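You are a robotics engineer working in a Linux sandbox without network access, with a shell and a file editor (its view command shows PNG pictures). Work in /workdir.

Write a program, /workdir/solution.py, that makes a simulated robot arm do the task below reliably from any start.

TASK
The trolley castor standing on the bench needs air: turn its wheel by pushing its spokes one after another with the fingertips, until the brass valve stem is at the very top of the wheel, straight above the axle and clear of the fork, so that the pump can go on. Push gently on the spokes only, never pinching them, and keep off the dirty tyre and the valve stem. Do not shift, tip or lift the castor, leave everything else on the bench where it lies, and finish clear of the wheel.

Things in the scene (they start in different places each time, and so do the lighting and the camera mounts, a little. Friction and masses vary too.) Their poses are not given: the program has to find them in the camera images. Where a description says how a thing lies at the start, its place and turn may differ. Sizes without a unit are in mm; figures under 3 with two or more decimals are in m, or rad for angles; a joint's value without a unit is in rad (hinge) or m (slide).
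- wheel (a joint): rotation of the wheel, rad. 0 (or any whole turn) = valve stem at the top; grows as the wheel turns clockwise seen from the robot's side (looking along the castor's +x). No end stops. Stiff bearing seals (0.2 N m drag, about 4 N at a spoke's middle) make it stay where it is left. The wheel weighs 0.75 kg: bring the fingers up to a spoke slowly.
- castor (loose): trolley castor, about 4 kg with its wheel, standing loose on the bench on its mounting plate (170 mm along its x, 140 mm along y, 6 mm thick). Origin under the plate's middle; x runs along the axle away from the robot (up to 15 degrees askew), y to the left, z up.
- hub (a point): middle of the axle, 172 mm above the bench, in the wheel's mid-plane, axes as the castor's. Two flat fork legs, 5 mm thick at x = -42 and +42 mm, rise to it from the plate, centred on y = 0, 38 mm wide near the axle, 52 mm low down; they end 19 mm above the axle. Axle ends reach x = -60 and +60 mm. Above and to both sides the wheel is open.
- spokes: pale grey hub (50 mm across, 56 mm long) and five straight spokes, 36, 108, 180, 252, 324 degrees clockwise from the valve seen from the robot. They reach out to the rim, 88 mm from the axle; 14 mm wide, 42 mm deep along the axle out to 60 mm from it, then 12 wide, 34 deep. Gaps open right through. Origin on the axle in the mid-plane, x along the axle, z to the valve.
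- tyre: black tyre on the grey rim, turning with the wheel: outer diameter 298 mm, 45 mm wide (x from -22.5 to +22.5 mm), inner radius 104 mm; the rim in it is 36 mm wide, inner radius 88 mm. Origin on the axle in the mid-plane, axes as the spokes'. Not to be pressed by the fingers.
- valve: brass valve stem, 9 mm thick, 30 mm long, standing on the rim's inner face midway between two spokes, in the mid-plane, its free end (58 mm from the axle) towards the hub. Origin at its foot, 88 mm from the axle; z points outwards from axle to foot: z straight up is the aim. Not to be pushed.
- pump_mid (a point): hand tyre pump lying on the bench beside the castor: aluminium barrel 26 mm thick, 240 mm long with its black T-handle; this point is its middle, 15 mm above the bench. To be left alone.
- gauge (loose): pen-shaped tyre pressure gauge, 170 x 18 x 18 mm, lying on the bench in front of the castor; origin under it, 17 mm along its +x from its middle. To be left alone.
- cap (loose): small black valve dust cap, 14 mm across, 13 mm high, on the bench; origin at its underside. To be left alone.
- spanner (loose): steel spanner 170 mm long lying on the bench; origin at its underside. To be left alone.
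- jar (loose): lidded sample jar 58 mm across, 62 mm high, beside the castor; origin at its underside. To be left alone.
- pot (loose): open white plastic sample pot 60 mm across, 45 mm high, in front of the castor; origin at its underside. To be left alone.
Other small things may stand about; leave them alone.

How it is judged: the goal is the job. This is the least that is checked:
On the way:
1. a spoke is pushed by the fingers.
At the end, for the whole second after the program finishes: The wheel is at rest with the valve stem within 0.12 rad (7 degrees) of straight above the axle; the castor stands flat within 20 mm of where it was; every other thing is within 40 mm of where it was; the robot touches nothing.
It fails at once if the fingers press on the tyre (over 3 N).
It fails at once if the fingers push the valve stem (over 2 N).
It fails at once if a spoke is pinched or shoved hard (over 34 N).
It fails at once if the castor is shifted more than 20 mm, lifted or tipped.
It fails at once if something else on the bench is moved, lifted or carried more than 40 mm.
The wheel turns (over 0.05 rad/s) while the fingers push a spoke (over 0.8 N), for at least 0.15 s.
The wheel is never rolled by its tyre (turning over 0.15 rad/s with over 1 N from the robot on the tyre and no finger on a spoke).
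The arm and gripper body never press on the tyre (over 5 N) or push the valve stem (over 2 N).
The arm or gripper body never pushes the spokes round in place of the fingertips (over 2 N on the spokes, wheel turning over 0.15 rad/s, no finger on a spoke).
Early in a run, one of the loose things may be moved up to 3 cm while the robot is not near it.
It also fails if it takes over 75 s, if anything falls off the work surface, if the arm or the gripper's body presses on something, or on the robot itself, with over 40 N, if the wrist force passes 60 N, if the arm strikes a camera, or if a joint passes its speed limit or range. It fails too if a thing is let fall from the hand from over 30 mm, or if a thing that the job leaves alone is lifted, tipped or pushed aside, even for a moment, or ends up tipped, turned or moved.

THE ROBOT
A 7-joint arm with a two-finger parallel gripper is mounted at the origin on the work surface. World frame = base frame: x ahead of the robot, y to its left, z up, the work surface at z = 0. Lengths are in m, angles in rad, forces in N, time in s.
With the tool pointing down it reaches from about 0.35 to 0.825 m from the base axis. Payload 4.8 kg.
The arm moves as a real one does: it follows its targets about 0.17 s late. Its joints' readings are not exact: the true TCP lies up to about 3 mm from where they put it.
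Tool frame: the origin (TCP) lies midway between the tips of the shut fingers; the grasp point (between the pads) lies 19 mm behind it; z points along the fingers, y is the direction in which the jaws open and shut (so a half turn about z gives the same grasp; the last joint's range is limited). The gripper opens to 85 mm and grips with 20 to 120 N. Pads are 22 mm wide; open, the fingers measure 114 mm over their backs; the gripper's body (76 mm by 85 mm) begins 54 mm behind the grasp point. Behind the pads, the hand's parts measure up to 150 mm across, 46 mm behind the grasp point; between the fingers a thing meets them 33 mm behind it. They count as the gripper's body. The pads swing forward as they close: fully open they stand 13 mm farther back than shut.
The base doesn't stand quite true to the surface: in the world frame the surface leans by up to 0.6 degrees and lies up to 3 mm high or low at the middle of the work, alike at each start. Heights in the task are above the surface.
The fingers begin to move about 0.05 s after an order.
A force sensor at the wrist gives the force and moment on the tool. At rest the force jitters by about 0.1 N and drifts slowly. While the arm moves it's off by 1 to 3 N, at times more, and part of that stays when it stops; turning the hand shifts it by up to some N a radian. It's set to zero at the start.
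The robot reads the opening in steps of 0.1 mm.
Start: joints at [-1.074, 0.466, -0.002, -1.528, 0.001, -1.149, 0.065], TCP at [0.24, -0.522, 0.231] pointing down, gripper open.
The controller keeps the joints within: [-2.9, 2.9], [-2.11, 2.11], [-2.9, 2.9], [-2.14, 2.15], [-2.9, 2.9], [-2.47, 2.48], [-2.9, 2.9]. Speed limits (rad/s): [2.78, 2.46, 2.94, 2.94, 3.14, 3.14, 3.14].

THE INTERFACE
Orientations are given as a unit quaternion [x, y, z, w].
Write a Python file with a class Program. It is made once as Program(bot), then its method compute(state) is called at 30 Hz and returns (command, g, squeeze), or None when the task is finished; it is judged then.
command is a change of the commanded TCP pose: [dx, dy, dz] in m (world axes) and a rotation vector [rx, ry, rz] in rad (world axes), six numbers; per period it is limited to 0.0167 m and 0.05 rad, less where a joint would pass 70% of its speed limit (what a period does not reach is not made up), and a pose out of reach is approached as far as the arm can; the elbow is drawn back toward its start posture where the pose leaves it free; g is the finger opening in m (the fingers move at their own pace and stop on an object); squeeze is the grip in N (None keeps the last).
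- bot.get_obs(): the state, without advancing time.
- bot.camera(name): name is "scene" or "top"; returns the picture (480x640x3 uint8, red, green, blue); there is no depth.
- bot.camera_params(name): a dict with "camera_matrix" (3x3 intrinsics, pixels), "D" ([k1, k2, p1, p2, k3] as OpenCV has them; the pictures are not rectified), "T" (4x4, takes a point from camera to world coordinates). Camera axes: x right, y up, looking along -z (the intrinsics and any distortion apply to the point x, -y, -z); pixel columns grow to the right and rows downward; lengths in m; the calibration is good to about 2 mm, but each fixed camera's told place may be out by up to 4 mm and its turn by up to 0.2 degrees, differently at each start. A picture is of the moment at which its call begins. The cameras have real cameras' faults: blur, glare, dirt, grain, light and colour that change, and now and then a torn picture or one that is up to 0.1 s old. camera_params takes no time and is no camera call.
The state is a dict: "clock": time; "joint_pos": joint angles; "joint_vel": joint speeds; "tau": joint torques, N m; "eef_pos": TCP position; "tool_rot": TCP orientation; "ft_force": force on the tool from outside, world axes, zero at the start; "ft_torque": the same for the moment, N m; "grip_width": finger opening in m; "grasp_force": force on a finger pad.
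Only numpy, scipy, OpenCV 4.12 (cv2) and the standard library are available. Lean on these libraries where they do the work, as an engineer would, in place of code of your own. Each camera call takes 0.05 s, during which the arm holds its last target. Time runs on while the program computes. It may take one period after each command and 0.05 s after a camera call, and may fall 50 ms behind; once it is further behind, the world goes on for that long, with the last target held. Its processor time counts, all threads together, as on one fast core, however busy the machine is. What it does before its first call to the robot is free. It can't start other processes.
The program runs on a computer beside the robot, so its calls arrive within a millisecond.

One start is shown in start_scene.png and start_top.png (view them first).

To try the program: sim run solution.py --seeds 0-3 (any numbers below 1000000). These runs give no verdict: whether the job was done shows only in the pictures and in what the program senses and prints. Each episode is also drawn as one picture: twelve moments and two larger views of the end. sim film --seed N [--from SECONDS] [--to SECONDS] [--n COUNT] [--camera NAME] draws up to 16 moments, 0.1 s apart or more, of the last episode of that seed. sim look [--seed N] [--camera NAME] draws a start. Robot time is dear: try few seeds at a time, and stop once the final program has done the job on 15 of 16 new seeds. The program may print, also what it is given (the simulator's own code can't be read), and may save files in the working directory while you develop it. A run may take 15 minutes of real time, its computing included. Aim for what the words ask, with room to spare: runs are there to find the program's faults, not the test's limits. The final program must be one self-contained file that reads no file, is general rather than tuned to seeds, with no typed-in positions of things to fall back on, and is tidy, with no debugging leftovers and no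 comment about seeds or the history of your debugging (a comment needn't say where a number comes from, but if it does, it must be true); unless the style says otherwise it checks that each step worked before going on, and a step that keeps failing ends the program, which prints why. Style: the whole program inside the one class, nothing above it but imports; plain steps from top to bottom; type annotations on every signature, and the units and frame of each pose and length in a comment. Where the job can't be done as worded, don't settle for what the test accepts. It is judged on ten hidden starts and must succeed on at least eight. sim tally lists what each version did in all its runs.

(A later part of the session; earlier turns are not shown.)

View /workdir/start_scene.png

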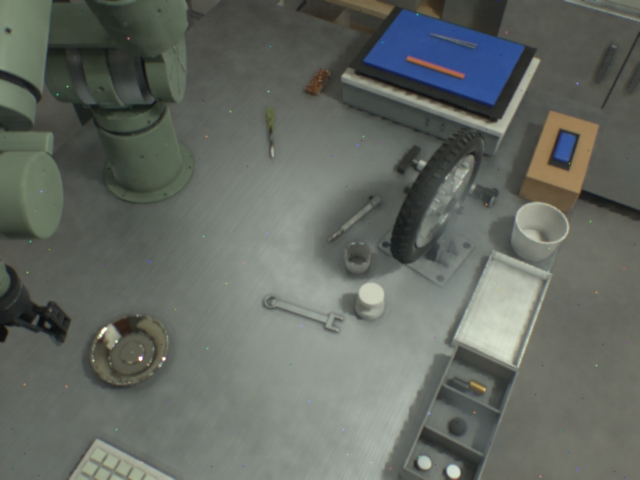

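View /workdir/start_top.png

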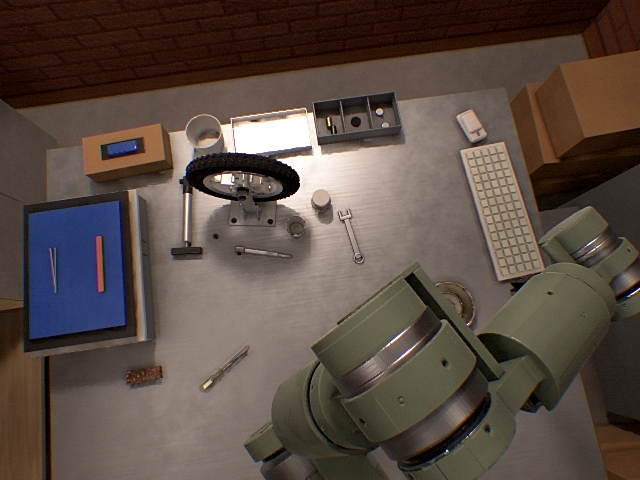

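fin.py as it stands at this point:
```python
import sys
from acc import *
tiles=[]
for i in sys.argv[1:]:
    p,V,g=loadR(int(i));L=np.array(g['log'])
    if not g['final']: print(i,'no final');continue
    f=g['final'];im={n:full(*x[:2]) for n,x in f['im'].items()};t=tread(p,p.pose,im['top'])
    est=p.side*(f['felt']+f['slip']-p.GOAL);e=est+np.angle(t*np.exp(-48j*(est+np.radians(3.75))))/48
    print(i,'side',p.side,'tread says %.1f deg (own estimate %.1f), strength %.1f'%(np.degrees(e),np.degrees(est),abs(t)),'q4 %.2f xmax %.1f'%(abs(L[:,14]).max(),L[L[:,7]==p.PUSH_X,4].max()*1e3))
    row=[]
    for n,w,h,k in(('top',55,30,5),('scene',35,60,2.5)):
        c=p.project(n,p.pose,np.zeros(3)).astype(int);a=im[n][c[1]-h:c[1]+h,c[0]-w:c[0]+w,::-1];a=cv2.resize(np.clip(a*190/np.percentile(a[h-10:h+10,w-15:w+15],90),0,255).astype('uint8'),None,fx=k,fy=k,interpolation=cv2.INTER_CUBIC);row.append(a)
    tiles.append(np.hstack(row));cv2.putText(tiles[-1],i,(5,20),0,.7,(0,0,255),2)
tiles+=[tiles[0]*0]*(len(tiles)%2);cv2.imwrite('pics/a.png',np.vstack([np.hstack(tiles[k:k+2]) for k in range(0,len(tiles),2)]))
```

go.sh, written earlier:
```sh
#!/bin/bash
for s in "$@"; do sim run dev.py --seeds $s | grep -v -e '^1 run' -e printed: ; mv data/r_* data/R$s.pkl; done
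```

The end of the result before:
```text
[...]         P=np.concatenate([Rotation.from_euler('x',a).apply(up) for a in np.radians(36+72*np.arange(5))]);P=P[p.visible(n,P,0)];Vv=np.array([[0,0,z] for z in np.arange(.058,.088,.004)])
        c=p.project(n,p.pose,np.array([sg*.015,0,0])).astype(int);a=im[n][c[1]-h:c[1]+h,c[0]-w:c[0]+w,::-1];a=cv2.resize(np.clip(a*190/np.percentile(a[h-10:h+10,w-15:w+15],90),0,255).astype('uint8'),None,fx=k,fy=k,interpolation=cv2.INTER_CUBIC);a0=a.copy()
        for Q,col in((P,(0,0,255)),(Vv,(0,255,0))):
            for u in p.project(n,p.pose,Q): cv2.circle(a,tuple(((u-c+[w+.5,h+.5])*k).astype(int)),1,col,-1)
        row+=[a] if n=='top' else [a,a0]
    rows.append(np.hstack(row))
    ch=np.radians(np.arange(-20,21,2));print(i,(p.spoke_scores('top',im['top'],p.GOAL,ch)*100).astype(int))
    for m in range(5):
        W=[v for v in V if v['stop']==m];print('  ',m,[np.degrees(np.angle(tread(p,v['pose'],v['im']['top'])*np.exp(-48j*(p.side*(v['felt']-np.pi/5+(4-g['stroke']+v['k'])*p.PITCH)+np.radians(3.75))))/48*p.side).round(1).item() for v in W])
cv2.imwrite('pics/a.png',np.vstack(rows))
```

```bash
cd /workdir && sed -n 275,470p solution.py
```

```bash
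cd /workdir && python3 mkdev.py False && time ./go.sh 100 101 102 103
```

```text
        spokes = ((radius * abs(np.sin(off)) < np.where(inner, 0.007, 0.006))
                  & (depth < np.where(inner, 0.021, 0.017)) & (radius < 0.1))
        hub = (radius < 0.025) & (depth < 0.028)
        rim = (radius > 0.088) & (radius < 0.12) & (depth < 0.018)
        tyre = np.hypot(radius - 0.128, depth) < 0.022
        fork = (abs(depth - 0.042) < 0.004) & (abs(points[..., 1]) < 0.022) & (points[..., 2] < 0.019)
        return spokes | hub | rim | tyre | fork

    def visible(self, name: str, points: np.ndarray, rotation: float) -> np.ndarray:
        """Which points (m, castor frame) a camera can see, with the wheel at this rotation."""
        sight = self.unit(self.eye(name, self.pose) - points)
        rays = points[:, None] + sight[:, None] * np.arange(0.005, 0.15, 0.004)[:, None]
        return ~self.solid(rays, rotation).any(axis=1)

    def spoke_scores(self, name: str, image: np.ndarray, spoke: float, changes: np.ndarray) -> np.ndarray:
        """How well a picture shows the spokes' front edges at the spoke angle plus each change."""
        grey = cv2.GaussianBlur(np.log(image.mean(axis=2) + 8), (0, 0), 0.5)
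        eye = self.unit(self.eye(name, self.pose))
        # m, castor frame: points on the two front edges of an upright spoke
        upright = np.array([[0.021, flank * 0.007, z] if z < 0.06 else [0.017, flank * 0.006, z]
                            for flank in (-1, 1) for z in np.arange(0.032, 0.084, 0.002)])
        upright[:, 0] *= np.sign(eye[0])
        angles = self.side * spoke + self.PITCH * np.arange(5)
        points = np.concatenate([Rotation.from_euler("x", angle).apply(upright) for angle in angles])
        keep = self.visible(name, points, angles[0] - self.PITCH / 2)
        points[:, 0] -= np.sign(eye[0]) * 0.0014  # pictures show the edges this much shallower
        ahead = points + 0.002 * np.repeat(self.radial(angles), len(upright), axis=0)
        if eye[0] < 0 and self.place is not None and self.place[0] > self.standoff[0]:
            keep &= self.side * points[:, 1] > -0.022  # the hand covers the rest
        turns = Rotation.from_euler("x", -self.side * changes[:, None]).as_matrix()
        pixels = self.project(name, self.pose, points[keep] @ turns)
        along = self.project(name, self.pose, ahead[keep] @ turns) - pixels
        length = np.linalg.norm(along, axis=-1)
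        along /= length[..., None]

        def contrast(way: np.ndarray) -> np.ndarray:
            a, b, c, d, e = (self.sample(grey, pixels + k * way) for k in (-1.3, -0.8, 0, 0.8, 1.3))
            return np.hypot(d - b, a + e - 2 * c)

        over, with_edge = contrast(along[..., ::-1] * [1, -1]), contrast(along)
        score = (length * (over - with_edge) / (over + with_edge + 0.06)).sum(axis=1) / length.sum(axis=1)
        return score * (eye[0] / 0.33) ** 2  # a slanting view tells less

    def find_spoke(self, near: float) -> None:
        """Measures the angle of the spoke that is nearest to the given one."""
        images = {name: self.picture(name, 4) for name in self.CAMERAS if self.face_in_view(name, self.pose)}
        angles = near + np.radians(np.arange(-36, 36, 2))
        scores = sum(np.concatenate([self.spoke_scores(name, image, group[1], group - group[1])
                                     for group in angles.reshape(-1, 3)]) for name, image in images.items())
        scores = gaussian_filter1d(scores, 1.6, mode="wrap")
        if np.ptp(scores) < 0.02:
            raise RuntimeError("the spokes cannot be made out")
        self.spoke = angles[scores.argmax()]

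    def gap_spots(self, name: str, spoke: float) -> tuple[np.ndarray, np.ndarray]:
        """Wall points of the gaps as a camera sees them (m, castor frame), with weights per gap."""
        eye = self.eye(name, self.pose)
        rotation = self.side * (spoke - self.PITCH / 2)
        y, z = np.meshgrid(np.arange(-0.09, 0.09, 0.002), np.arange(-0.09, 0.09, 0.005))
        entry = np.stack([np.full(y.size, np.sign(eye[0]) * 0.017), y.ravel(), z.ravel()], axis=1)
        entry = entry[np.hypot(entry[:, 1], entry[:, 2]) < 0.088]
        entry = entry[self.visible(name, entry, rotation) & ~self.solid(entry * [0.9, 1, 1], rotation)]
        sight = (entry - eye) / abs(entry[:, :1] - eye[0])
        rays = entry[:, None] + sight[:, None] * np.arange(0.001, 0.034, 0.001)[:, None]
        hit = self.solid(rays, rotation)
        hit[:, -1] = True
        points = rays[np.arange(len(rays)), hit.argmax(axis=1)]
        gaps = (np.floor((self.side * self.clockwise(entry) - spoke) / self.PITCH + 1) % 5).astype(int)

        # Lines of sight that pass close to where a valve would stand count for more.
        stems = self.radial(rotation + self.side * self.PITCH * gaps)
        misses = [np.linalg.norm(np.cross(radius * stems - points, self.unit(sight)), axis=1)
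                  for radius in np.arange(0.058, 0.089, 0.005)]
        weights = (gaps == np.arange(5)[:, None]) * (1 + 6 * np.exp(-(np.min(misses, axis=0) / 0.007) ** 2))
        weights *= np.hypot(points[:, 1], points[:, 2]) > 0.035
        return points, weights / np.sqrt((weights ** 2).sum(axis=1, keepdims=True) + 10)

    def trust(self, name: str) -> float:
        """A camera's say on the valve: the more edge-on the scene camera's view, the less."""
        return 1.0 if name == "top" else min(abs(self.eye(name, self.first_pose)[0]) / 0.3, 1.3) ** 2

    def look(self, stop: int) -> Iterator[np.ndarray]:
        """Lets the wheel come to rest at a stop and photographs it."""
        yield from self.wait(0.23)
        felt = self.spoke_angle(self.nib())
        counts = {"scene": 2, "top": 4} if self.trust("scene") > 0.3 else {"top": 6}
        images = {name: self.picture(name, count) for name, count in counts.items()}
        self.note_view(stop, felt, images)

    def note_view(self, stop: int, felt: float, images: dict) -> None:
        """Keeps what the pictures tell of the spokes' angle and of the gaps' colour."""
        for name, image in images.items():
            if self.face_in_view(name, self.pose):
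                self.slip_scores += self.spoke_scores(name, image, felt, self.SLIPS)
            if (name, stop) not in self.spots:
                self.spots[name, stop] = self.gap_spots(name, self.STOPS[stop])
            points, weights = self.spots[name, stop]
            pixels = self.project(name, self.pose, points)
            red, blue = (self.sample(cv2.GaussianBlur(image[..., k], (0, 0), 1.4), pixels) for k in (0, 2))
            self.tints.setdefault((name, stop), {})[self.stroke] = np.log((red + 10) / (blue + 10))

    def valve_gap(self) -> tuple[int, float]:
        """The valve's gap, counted onwards from the fingers' own, and its lead over the next best."""
        rows = {name: [] for name in self.CAMERAS}
        for (name, stop), views in self.tints.items():
            if len(views) > 1:
                excess = np.array(list(views.values()))
                excess -= excess.mean(axis=0)
                excess -= np.median(excess, axis=1, keepdims=True)
                excess /= 1.48 * np.median(abs(excess)) + 1e-9
                excess += 0.3 * np.clip(excess, 0, 8) ** 2  # small, strong spots count for more
                per_gap = (excess - excess.mean(axis=0)) @ self.spots[name, stop][1].T
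                per_gap -= per_gap.mean(axis=1, keepdims=True)
                rows[name] += [np.roll(row, self.stroke - stroke) for stroke, row in zip(views, per_gap)]
        votes, variance = np.zeros(5), 1e-9
        for name, seen in rows.items():
            if len(seen) >= 8:
                noise = np.sqrt(len(seen)) * 1.48 * np.median(np.abs(seen)) + 1e-9
                votes += self.trust(name) * np.sum(seen, axis=0) / noise
                variance += 2 * self.trust(name) ** 2
        second, best = np.sort(votes)[-2:]
        return int(votes.argmax()), float((best - second) / np.sqrt(variance))

    def slip(self) -> float:
        """How far the spoke, near the goal, lies beyond where the fingers' position puts it.

        Sight and touch are about equally exact, so half of their mean difference is taken. Spokes
        felt early or late show how the difference grows along the stroke.
        """
        scores = self.slip_scores
        weights = np.clip(scores - (scores.max() - 0.25 * np.ptp(scores)), 0, None)
        growth = np.median(self.early) / self.PITCH if self.early else 0.0
        return float(0.5 * weights @ self.SLIPS / (weights.sum() + 1e-12) + growth * (self.GOAL - self.STOPS.mean()))

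    # ---- Geometry ----

    @staticmethod
    def radial(angle: float | np.ndarray) -> np.ndarray:
        """The direction (castor frame) out from the axle, at an angle clockwise from the top."""
        return np.stack([np.zeros_like(angle), -np.sin(angle), np.cos(angle)], axis=-1)

    @staticmethod
    def unit(vectors: np.ndarray) -> np.ndarray:
        return vectors / np.linalg.norm(vectors, axis=-1, keepdims=True)

    @staticmethod
    def clockwise(points: np.ndarray) -> np.ndarray:
        return np.arctan2(-points[..., 1], points[..., 2])

    @staticmethod
    def axes(pose: np.ndarray) -> np.ndarray:
        return Rotation.from_euler("z", pose[3]).as_matrix()

    @staticmethod
    def sample(image: np.ndarray, pixels: np.ndarray) -> np.ndarray:
        return map_coordinates(image, [pixels[..., 1], pixels[..., 0]], order=1, mode="nearest")

    def eye(self, name: str, pose: np.ndarray) -> np.ndarray:
        """The camera's position (m, castor frame)."""
        return (self.lens[name]["T"][:3, 3] - pose[:3]) @ self.axes(pose)

    def face_in_view(self, name: str, pose: np.ndarray) -> bool:
        return name == "top" or abs(self.eye(name, pose)[0]) > 0.2

    def project(self, name: str, pose: np.ndarray, points: np.ndarray) -> np.ndarray:
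        """Pixels of points (m, castor frame)."""
        lens = self.lens[name]
        local = (points - self.eye(name, pose)) @ (self.axes(pose).T @ lens["T"][:3, :3] * [1, -1, -1])
        pixels, _ = cv2.projectPoints(local.reshape(-1, 3), np.zeros(3), np.zeros(3),
                                      lens["camera_matrix"], lens["D"])
        return pixels.reshape(*points.shape[:-1], 2) + self.shift[name]

    def plan_hand(self, sides: tuple[int, ...]) -> None:
        """Chooses the side and the lean, as near the best lean as the arm can reach."""
        options = [(abs(degrees - self.BEST_LEAN[side]), preference, side, np.radians(degrees))
                   for preference, side in enumerate(sides) for degrees in range(33, 62)]
        for _, _, self.side, lean in sorted(options):
            self.lean_from = np.arccos(self.WRIST_RISE[self.side] / (self.HAND_LENGTH * np.sin(lean)))
            self.standoff = np.array([-0.08, 0.12, self.lean_from])  # the place where the hand waits
            out = self.radial(self.side * self.lean_from)
            self.along = np.cos(lean) * self.AXLE - np.sin(lean) * out  # tool z, castor frame
            self.across = np.sin(lean) * self.AXLE + np.cos(lean) * out  # tool x, castor frame
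            places = [self.on_arc(self.CLEAR_X, 0.3), self.on_arc(self.CLEAR_X, 1.8), self.standoff]
            reaches = [np.linalg.norm(self.wrist(place) - self.SHOULDER) for place in places]
            nearest, farthest = self.WRIST_RANGE[self.side]
            if nearest < min(reaches) and max(reaches) < farthest:
                return
        raise RuntimeError("the hand cannot get at the spokes where the castor stands")

    def on_arc(self, x: float, angle: float) -> np.ndarray:
        """A place on the stroke. The radius keeps the tip inside the spoke's step, shrinks so that
        friction offsets the sideways push, and grows outside the wheel to clear the fork."""
        radius = np.interp(angle, [0.5, 1.2, 2.0], [0.060, 0.052, 0.050]) + (self.PUSH_X - x) / 3
        return np.array([x, radius, angle])

    def point(self, place: np.ndarray) -> np.ndarray:
```

```text
seed 100: ran (46.27 s, 1.75 s of it while the program computed)
  peaks (forces smoothed over 0.04 s; joint_speed as a share of its limit): {'wrist_N': 7.48, 'joint_speed': 0.41}
    Done: valve -0.6 degrees from the top by estimate; its gap led by 6.9 standard deviations.
    seen final 3.4
    pose [ 0.575  0.031  0.172 -0.172] side -1 lean 53.0 depthfix 1.3 moved [ 0.5  0.3  0.  -0.3] slip 0.4 contacts [0.6, 0.1, -0.1, -0.1]
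    [(0, 0, 0.0), (1, 0, 0.0), (2, 3, 5.1), (3, 4, 6.9)]
seed 100 drawn, picture: /workdir/pics/film_57_100.png
seed 101: ran (66.33 s, 1.52 s of it while the program computed)
  peaks (forces smoothed over 0.04 s; joint_speed as a share of its limit): {'wrist_N': 7.69, 'joint_speed': 0.34}
    Done: valve -0.3 degrees from the top by estimate; its gap led by 5.1 standard deviations.
    seen final -2.3
    pose [ 0.603 -0.001  0.172  0.426] side 1 lean 47.0 depthfix 1.8 moved [ 0.  -0.1  0.   0.1] slip -1.1 contacts [5.2, 0.6, -0.2, -0.2, 0.3, 1.3, 0.6, 0.8, 0.7]
    [(0, 0, 0.0), (1, 0, 0.0), (2, 3, 1.4), (3, 4, 2.1), (4, 0, 5.1), (5, 1, 5.1), (6, 2, 5.1), (7, 3, 5.1), (8, 4, 5.1)]
seed 101 drawn, picture: /workdir/pics/film_58_101.png
seed 102: ran (62.27 s, 1.68 s of it while the program computed)
  peaks (forces smoothed over 0.04 s; joint_speed as a share of its limit): {'wrist_N': 10.55, 'joint_speed': 0.34}
    Done: valve -0.5 degrees from the top by estimate; its gap led by 6.5 standard deviations.
    seen final -4.5
    pose [0.608 0.168 0.172 0.484] side 1 lean 47.0 depthfix -1.8 moved [ 3.1 -2.   0.   2.3] slip -0.9 contacts [3.4, 3.6, 1.4, 3.1, 2.8, 2.6, 2.4, 2.3]
    [(0, 0, 0.0), (1, 0, 0.0), (2, 4, 3.0), (3, 0, 3.8), (4, 1, 6.5), (5, 2, 6.5), (6, 3, 6.5), (7, 4, 6.5)]
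seed 102 drawn, picture: /workdir/pics/film_59_102.png
seed 103: ran (54.33 s, 1.89 s of it while the program computed)
  peaks (forces smoothed over 0.04 s; joint_speed as a share of its limit): {'wrist_N': 7.93, 'joint_speed': 0.35}
    Done: valve -0.6 degrees from the top by estimate; its gap led by 7.6 standard deviations.
    seen final -2.6
    pose [ 0.681 -0.128  0.172 -0.068] side 1 lean 47.0 depthfix 1.1 moved [ 0.6 -0.9  0.   0.8] slip -1.2 contacts [4.4, 0.0, 0.6, 0.6, 0.7, 0.7, 0.7]
    [(0, 0, 0.0), (1, 0, 0.0), (2, 0, 7.4), (3, 1, 7.6), (4, 2, 7.6), (5, 3, 7.6), (6, 4, 7.6)]
seed 103 drawn, picture: /workdir/pics/film_60_103.png

real	7m3.974s
user	0m0.135s
sys	0m0.058s
```

```bash
cd /workdir && python3 fin.py 100 101 102 103; python3 ov.py 100 101 102 103 >/dev/null; cp pics/a.png pics/ov.png
```

View /workdir/pics/ov.png

View /workdir/pics/film_59_102.png

```text
100 side -1 tread says 0.8 deg (own estimate 0.6), strength 27.9 q4 1.94 xmax -9.4
101 side 1 tread says 0.9 deg (own estimate -0.3), strength 20.2 q4 1.67 xmax -9.0
102 side 1 tread says 1.8 deg (own estimate -0.5), strength 15.7 q4 1.83 xmax -9.7
103 side 1 tread says -0.3 deg (own estimate -0.6), strength 16.5 q4 1.79 xmax -9.3
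```

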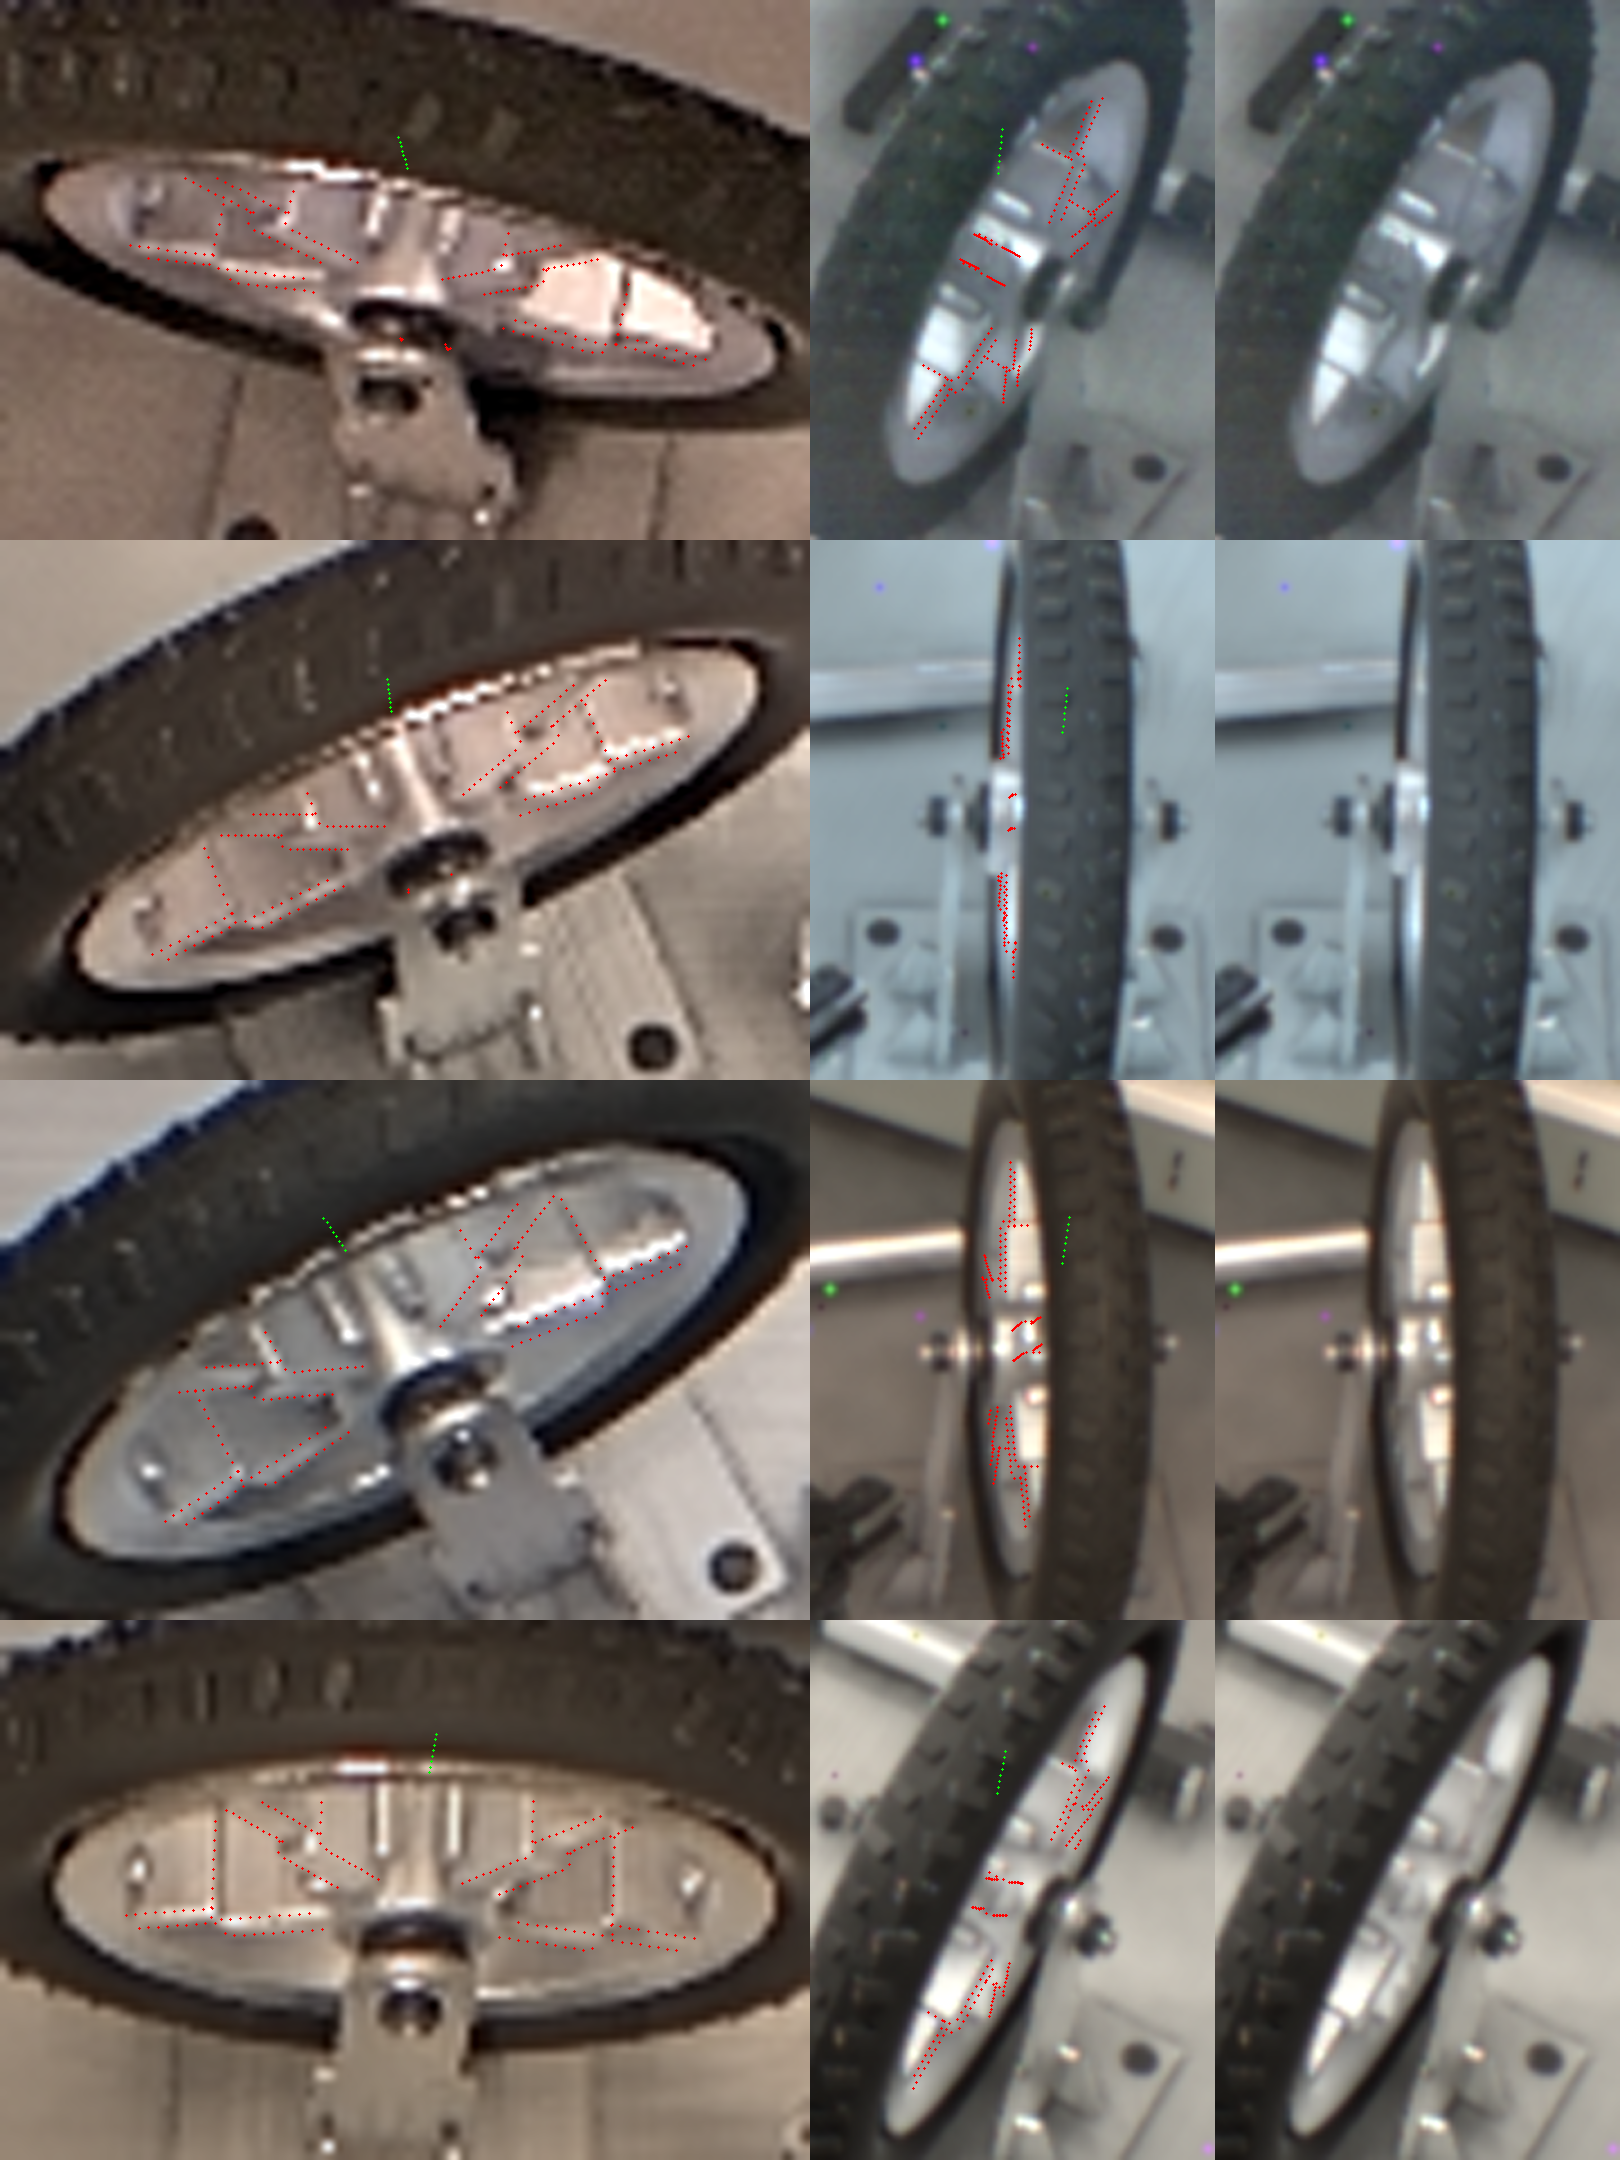

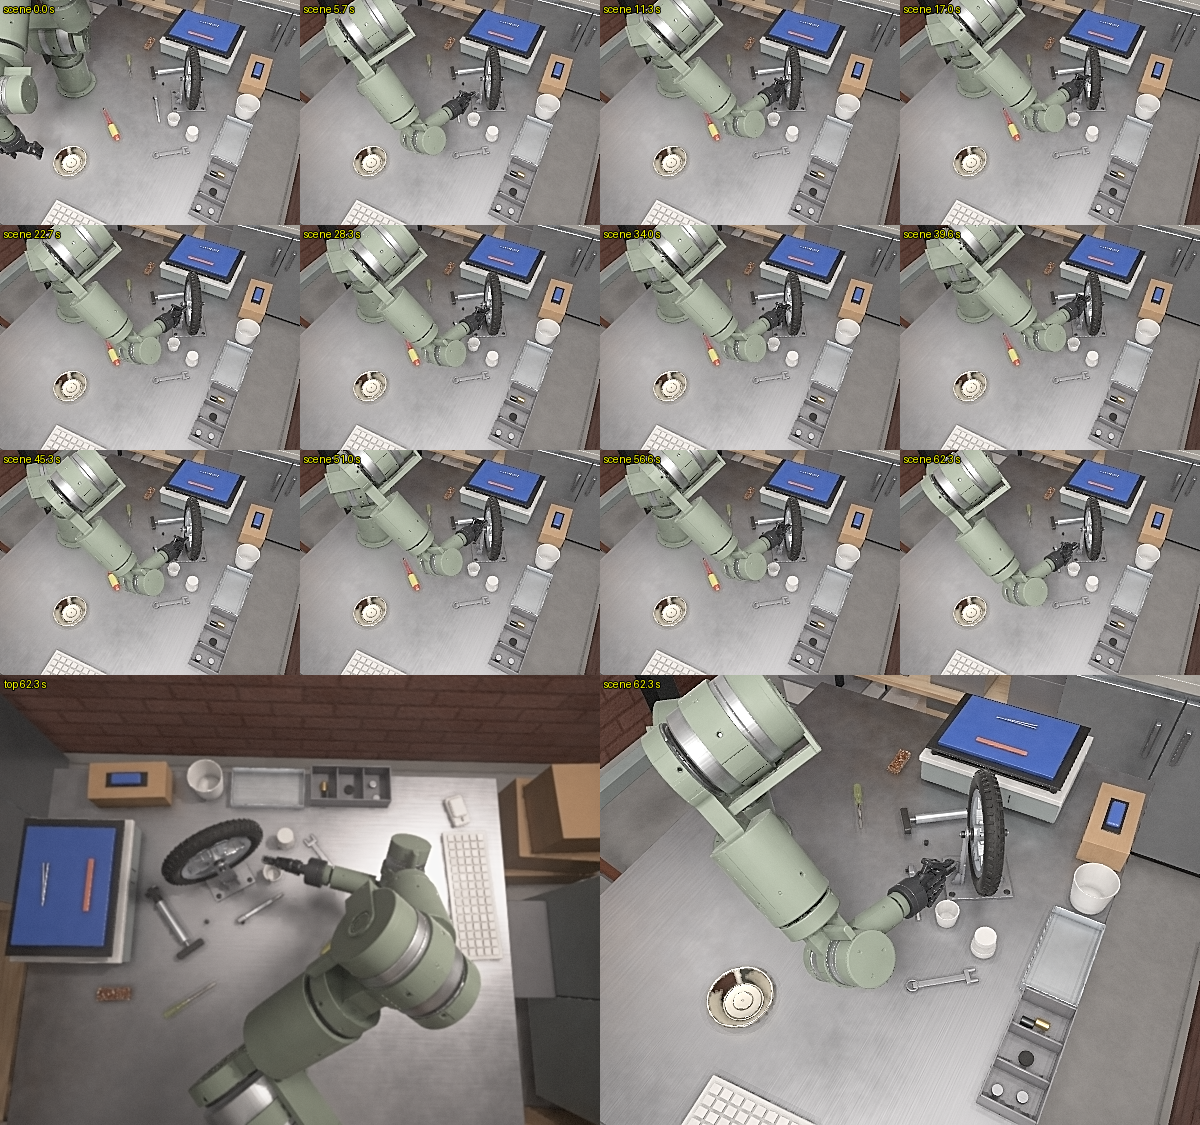

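```bash
cd /workdir && ./go.sh 104 105 106 107; python3 fin.py 104 105 106 107; python3 ov.py 104 105 106 107 >/dev/null; cp pics/a.png pics/ov.png; cat show2.py acc.py
```

View /workdir/pics/ov.png

```text
seed 104: ran (37.18 s, 2.04 s of it while the program computed)
  peaks (forces smoothed over 0.04 s; joint_speed as a share of its limit): {'wrist_N': 8.69, 'joint_speed': 0.38}
    Done: valve +0.2 degrees from the top by estimate; its gap led by 4.2 standard deviations.
    seen final 2.2
    pose [ 0.627  0.098  0.172 -0.124] side -1 lean 53.0 depthfix 4.4 moved [-0.   0.2  0.   0.1] slip 0.9 contacts [-2.4, -1.4, -1.6]
    [(0, 0, 0.0), (1, 0, 0.0), (2, 4, 4.2)]
seed 104 drawn, picture: /workdir/pics/film_61_104.png
seed 105: ran (37.02 s, 1.85 s of it while the program computed)
  peaks (forces smoothed over 0.04 s; joint_speed as a share of its limit): {'wrist_N': 8.84, 'joint_speed': 0.42}
    Done: valve -0.2 degrees from the top by estimate; its gap led by 5.7 standard deviations.
    seen final -2.2
    pose [0.656 0.164 0.172 0.161] side 1 lean 47.0 depthfix 1.0 moved [0.4 0.4 0.  0.3] slip 0.4 contacts [2.5, 4.0, 4.7]
    [(0, 0, 0.0), (1, 0, 0.0), (2, 4, 5.7)]
seed 105 drawn, picture: /workdir/pics/film_62_105.png
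seed 106: ran (54.21 s, 1.97 s of it while the program computed)
  peaks (forces smoothed over 0.04 s; joint_speed as a share of its limit): {'wrist_N': 8.51, 'joint_speed': 0.41}
    Done: valve -1.1 degrees from the top by estimate; its gap led by 7.1 standard deviations.
    seen final -3.1
    pose [ 0.663 -0.001  0.172 -0.08 ] side 1 lean 47.0 depthfix 3.6 moved [ 0.4 -0.   0.   0.3] slip -0.7 contacts [3.3, -0.7, 0.4, -0.2, -0.5, -0.5, -0.4]
    [(0, 0, 0.0), (1, 0, 0.0), (2, 0, 6.9), (3, 1, 7.1), (4, 2, 7.1), (5, 3, 7.1), (6, 4, 7.1)]
seed 106 drawn, picture: /workdir/pics/film_63_106.png
seed 107: ran (37.72 s, 1.88 s of it while the program computed)
  peaks (forces smoothed over 0.04 s; joint_speed as a share of its limit): {'wrist_N': 8.44, 'joint_speed': 0.41}
    Done: valve -0.7 degrees from the top by estimate; its gap led by 4.8 standard deviations.
    seen final 3.3
    pose [ 0.588 -0.048  0.172 -0.208] side -1 lean 55.0 depthfix 0.2 moved [0.1 0.2 0.  0. ] slip 1.1 contacts [2.5, 3.6, 3.2]
    [(0, 0, 0.0), (1, 0, 0.0), (2, 4, 4.8)]
seed 107 drawn, picture: /workdir/pics/film_64_107.png
104 side -1 tread says 3.5 deg (own estimate -0.2), strength 16.3 q4 1.74 xmax -9.5
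105 side 1 tread says -0.8 deg (own estimate -0.2), strength 5.4 q4 2.00 xmax -9.8
106 side 1 tread says -1.6 deg (own estimate -1.1), strength 40.5 q4 2.02 xmax -9.7
107 side -1 tread says 2.2 deg (own estimate 0.7), strength 12.2 q4 1.98 xmax -9.4
import sys,pickle,cv2,numpy as np
g=pickle.load(open(f'data/R{sys.argv[1]}.pkl','rb'));L=np.array(g['log']);t=L[:,0];t0=float(sys.argv[2]) if len(sys.argv)>2 else t[0]
im=np.full((800,1800,3),255,'uint8');m=(t>t0)&(t<t0+20)
def pl(y,y0,k,c): cv2.polylines(im,[np.c_[(t[m]-t0)*90,y0-k*y[m]].astype('int32')],False,c);cv2.line(im,(0,y0),(1800,y0),(200,200,200))
for j,c in enumerate([(0,0,255),(0,150,0),(255,0,0)]): pl(L[:,1+j],220,20,c)
pl(L[:,10],420,15,(0,0,0));pl(L[:,4]*1e3,430,6,(0,0,255));pl(L[:,7]*1e3,430,6,(150,150,255));pl(np.degrees(L[:,9]),790,1.6,(0,0,0));pl(np.degrees(abs(np.arctan2(L[:,5],L[:,6]))),790,1.6,(255,0,0));cv2.imwrite('pics/f.png',im)
F=np.linalg.norm(L[:,1:4],axis=1);print([(round(t[k],1),L[k,1:4].round(1).tolist(),round(np.degrees(L[k,9]))) for k in F.argsort()[::-1][:8]])
n=sys.argv[3] if len(sys.argv)>3 else 'top';V=[v for v in g['views'] if v['k']];V=V[:len(V)//5*5]
c0=V[0]['im'][n][0];A=np.array([np.roll(v['im'][n][1].astype('float32'),(v['im'][n][0]-c0)[::-1],(0,1)) for v in V]).reshape(-1,5,180,160,3)
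A=A[:,:,72:118,30:130] if n=='top' else A[:,:,30:150,40:120]
A=A/A.mean((2,3),keepdims=True);k=3.6 if n=='top' else 2.2
up=lambda a:cv2.resize(np.clip(a,0,255).astype('uint8')[...,::-1],None,fx=k,fy=k,interpolation=cv2.INTER_CUBIC)
D=A-np.median(A,0);D=np.array([[cv2.GaussianBlur(a,(0,0),1) for a in r] for r in D]);D0=D.mean(-1,keepdims=True)
o=[np.vstack([np.hstack([up(a) for a in r]) for r in B]) for B in (A*100,128+D0*300+(D-D0)*2000)]
cv2.imwrite('pics/a.png',np.vstack(o) if n=='top' else np.hstack(o))
from ds import *
def tread(p,pose,im):
    a=np.radians(np.arange(-60,60,.25));o=0
    for x,r in((-.010,.148),(-.014,.146)):
        s=p.sample(np.log(im.mean(2)+8),p.project('top',pose,np.c_[0*a+x,-r*np.sin(a),r*np.cos(a)]));s=s-cv2.GaussianBlur(s[None],(0,0),25)[0]
        o=o+(np.exp(48j*a)*s*np.hanning(len(a))).sum()
    return o
if __name__=='__main__':
  for name in 'R25 R30 R23 R14 R1025 R16 R4'.split():
    p,V,g=load(name);h=SETS[name];T=np.zeros(5,complex);A=np.zeros(5);S=np.zeros((5,41));ch=np.radians(np.arange(-20,21))
    for v in V:
        if v['k']<1: continue
        th=p.side*(v['felt']-np.pi/5+(h+v['k'])*p.PITCH);t=tread(p,v['pose'],v['im']['top'])*np.exp(-48j*(th+np.radians(2)));T[v['stop']]+=t;A[v['stop']]+=abs(t)
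        p.pose=v['pose'];S[v['stop']]+=p.spoke_scores(v['im']['top'],v['felt'],ch)
    def pk(s): w=np.clip(s-(s.max()-.25*np.ptp(s)),0,None);return np.degrees(w@ch/w.sum())
    print(name,'tread',np.degrees(np.angle(T))/48*p.side%7.5,(abs(T)/A).min().round(2),'vis',np.array([pk(s) for s in S]),pk(S.sum(0)).round(1))
Traceback (most recent call last):
  File "/workdir/ov.py", line 12, in <module>
    for u in p.project(n,p.pose,Q): cv2.circle(a,tuple(((u-c+[w+.5,h+.5])*k).astype(int)),1,col,-1)
             ~~~~~~~~~^^^^^^^^^^^^
  File "/workdir/solution.py", line 445, in project
    return pixels.reshape(*points.shape[:-1], 2) + self.shift[name]
           ^^^^^^^^^^^^^^
AttributeError: 'NoneType' object has no attribute 'reshape'
```

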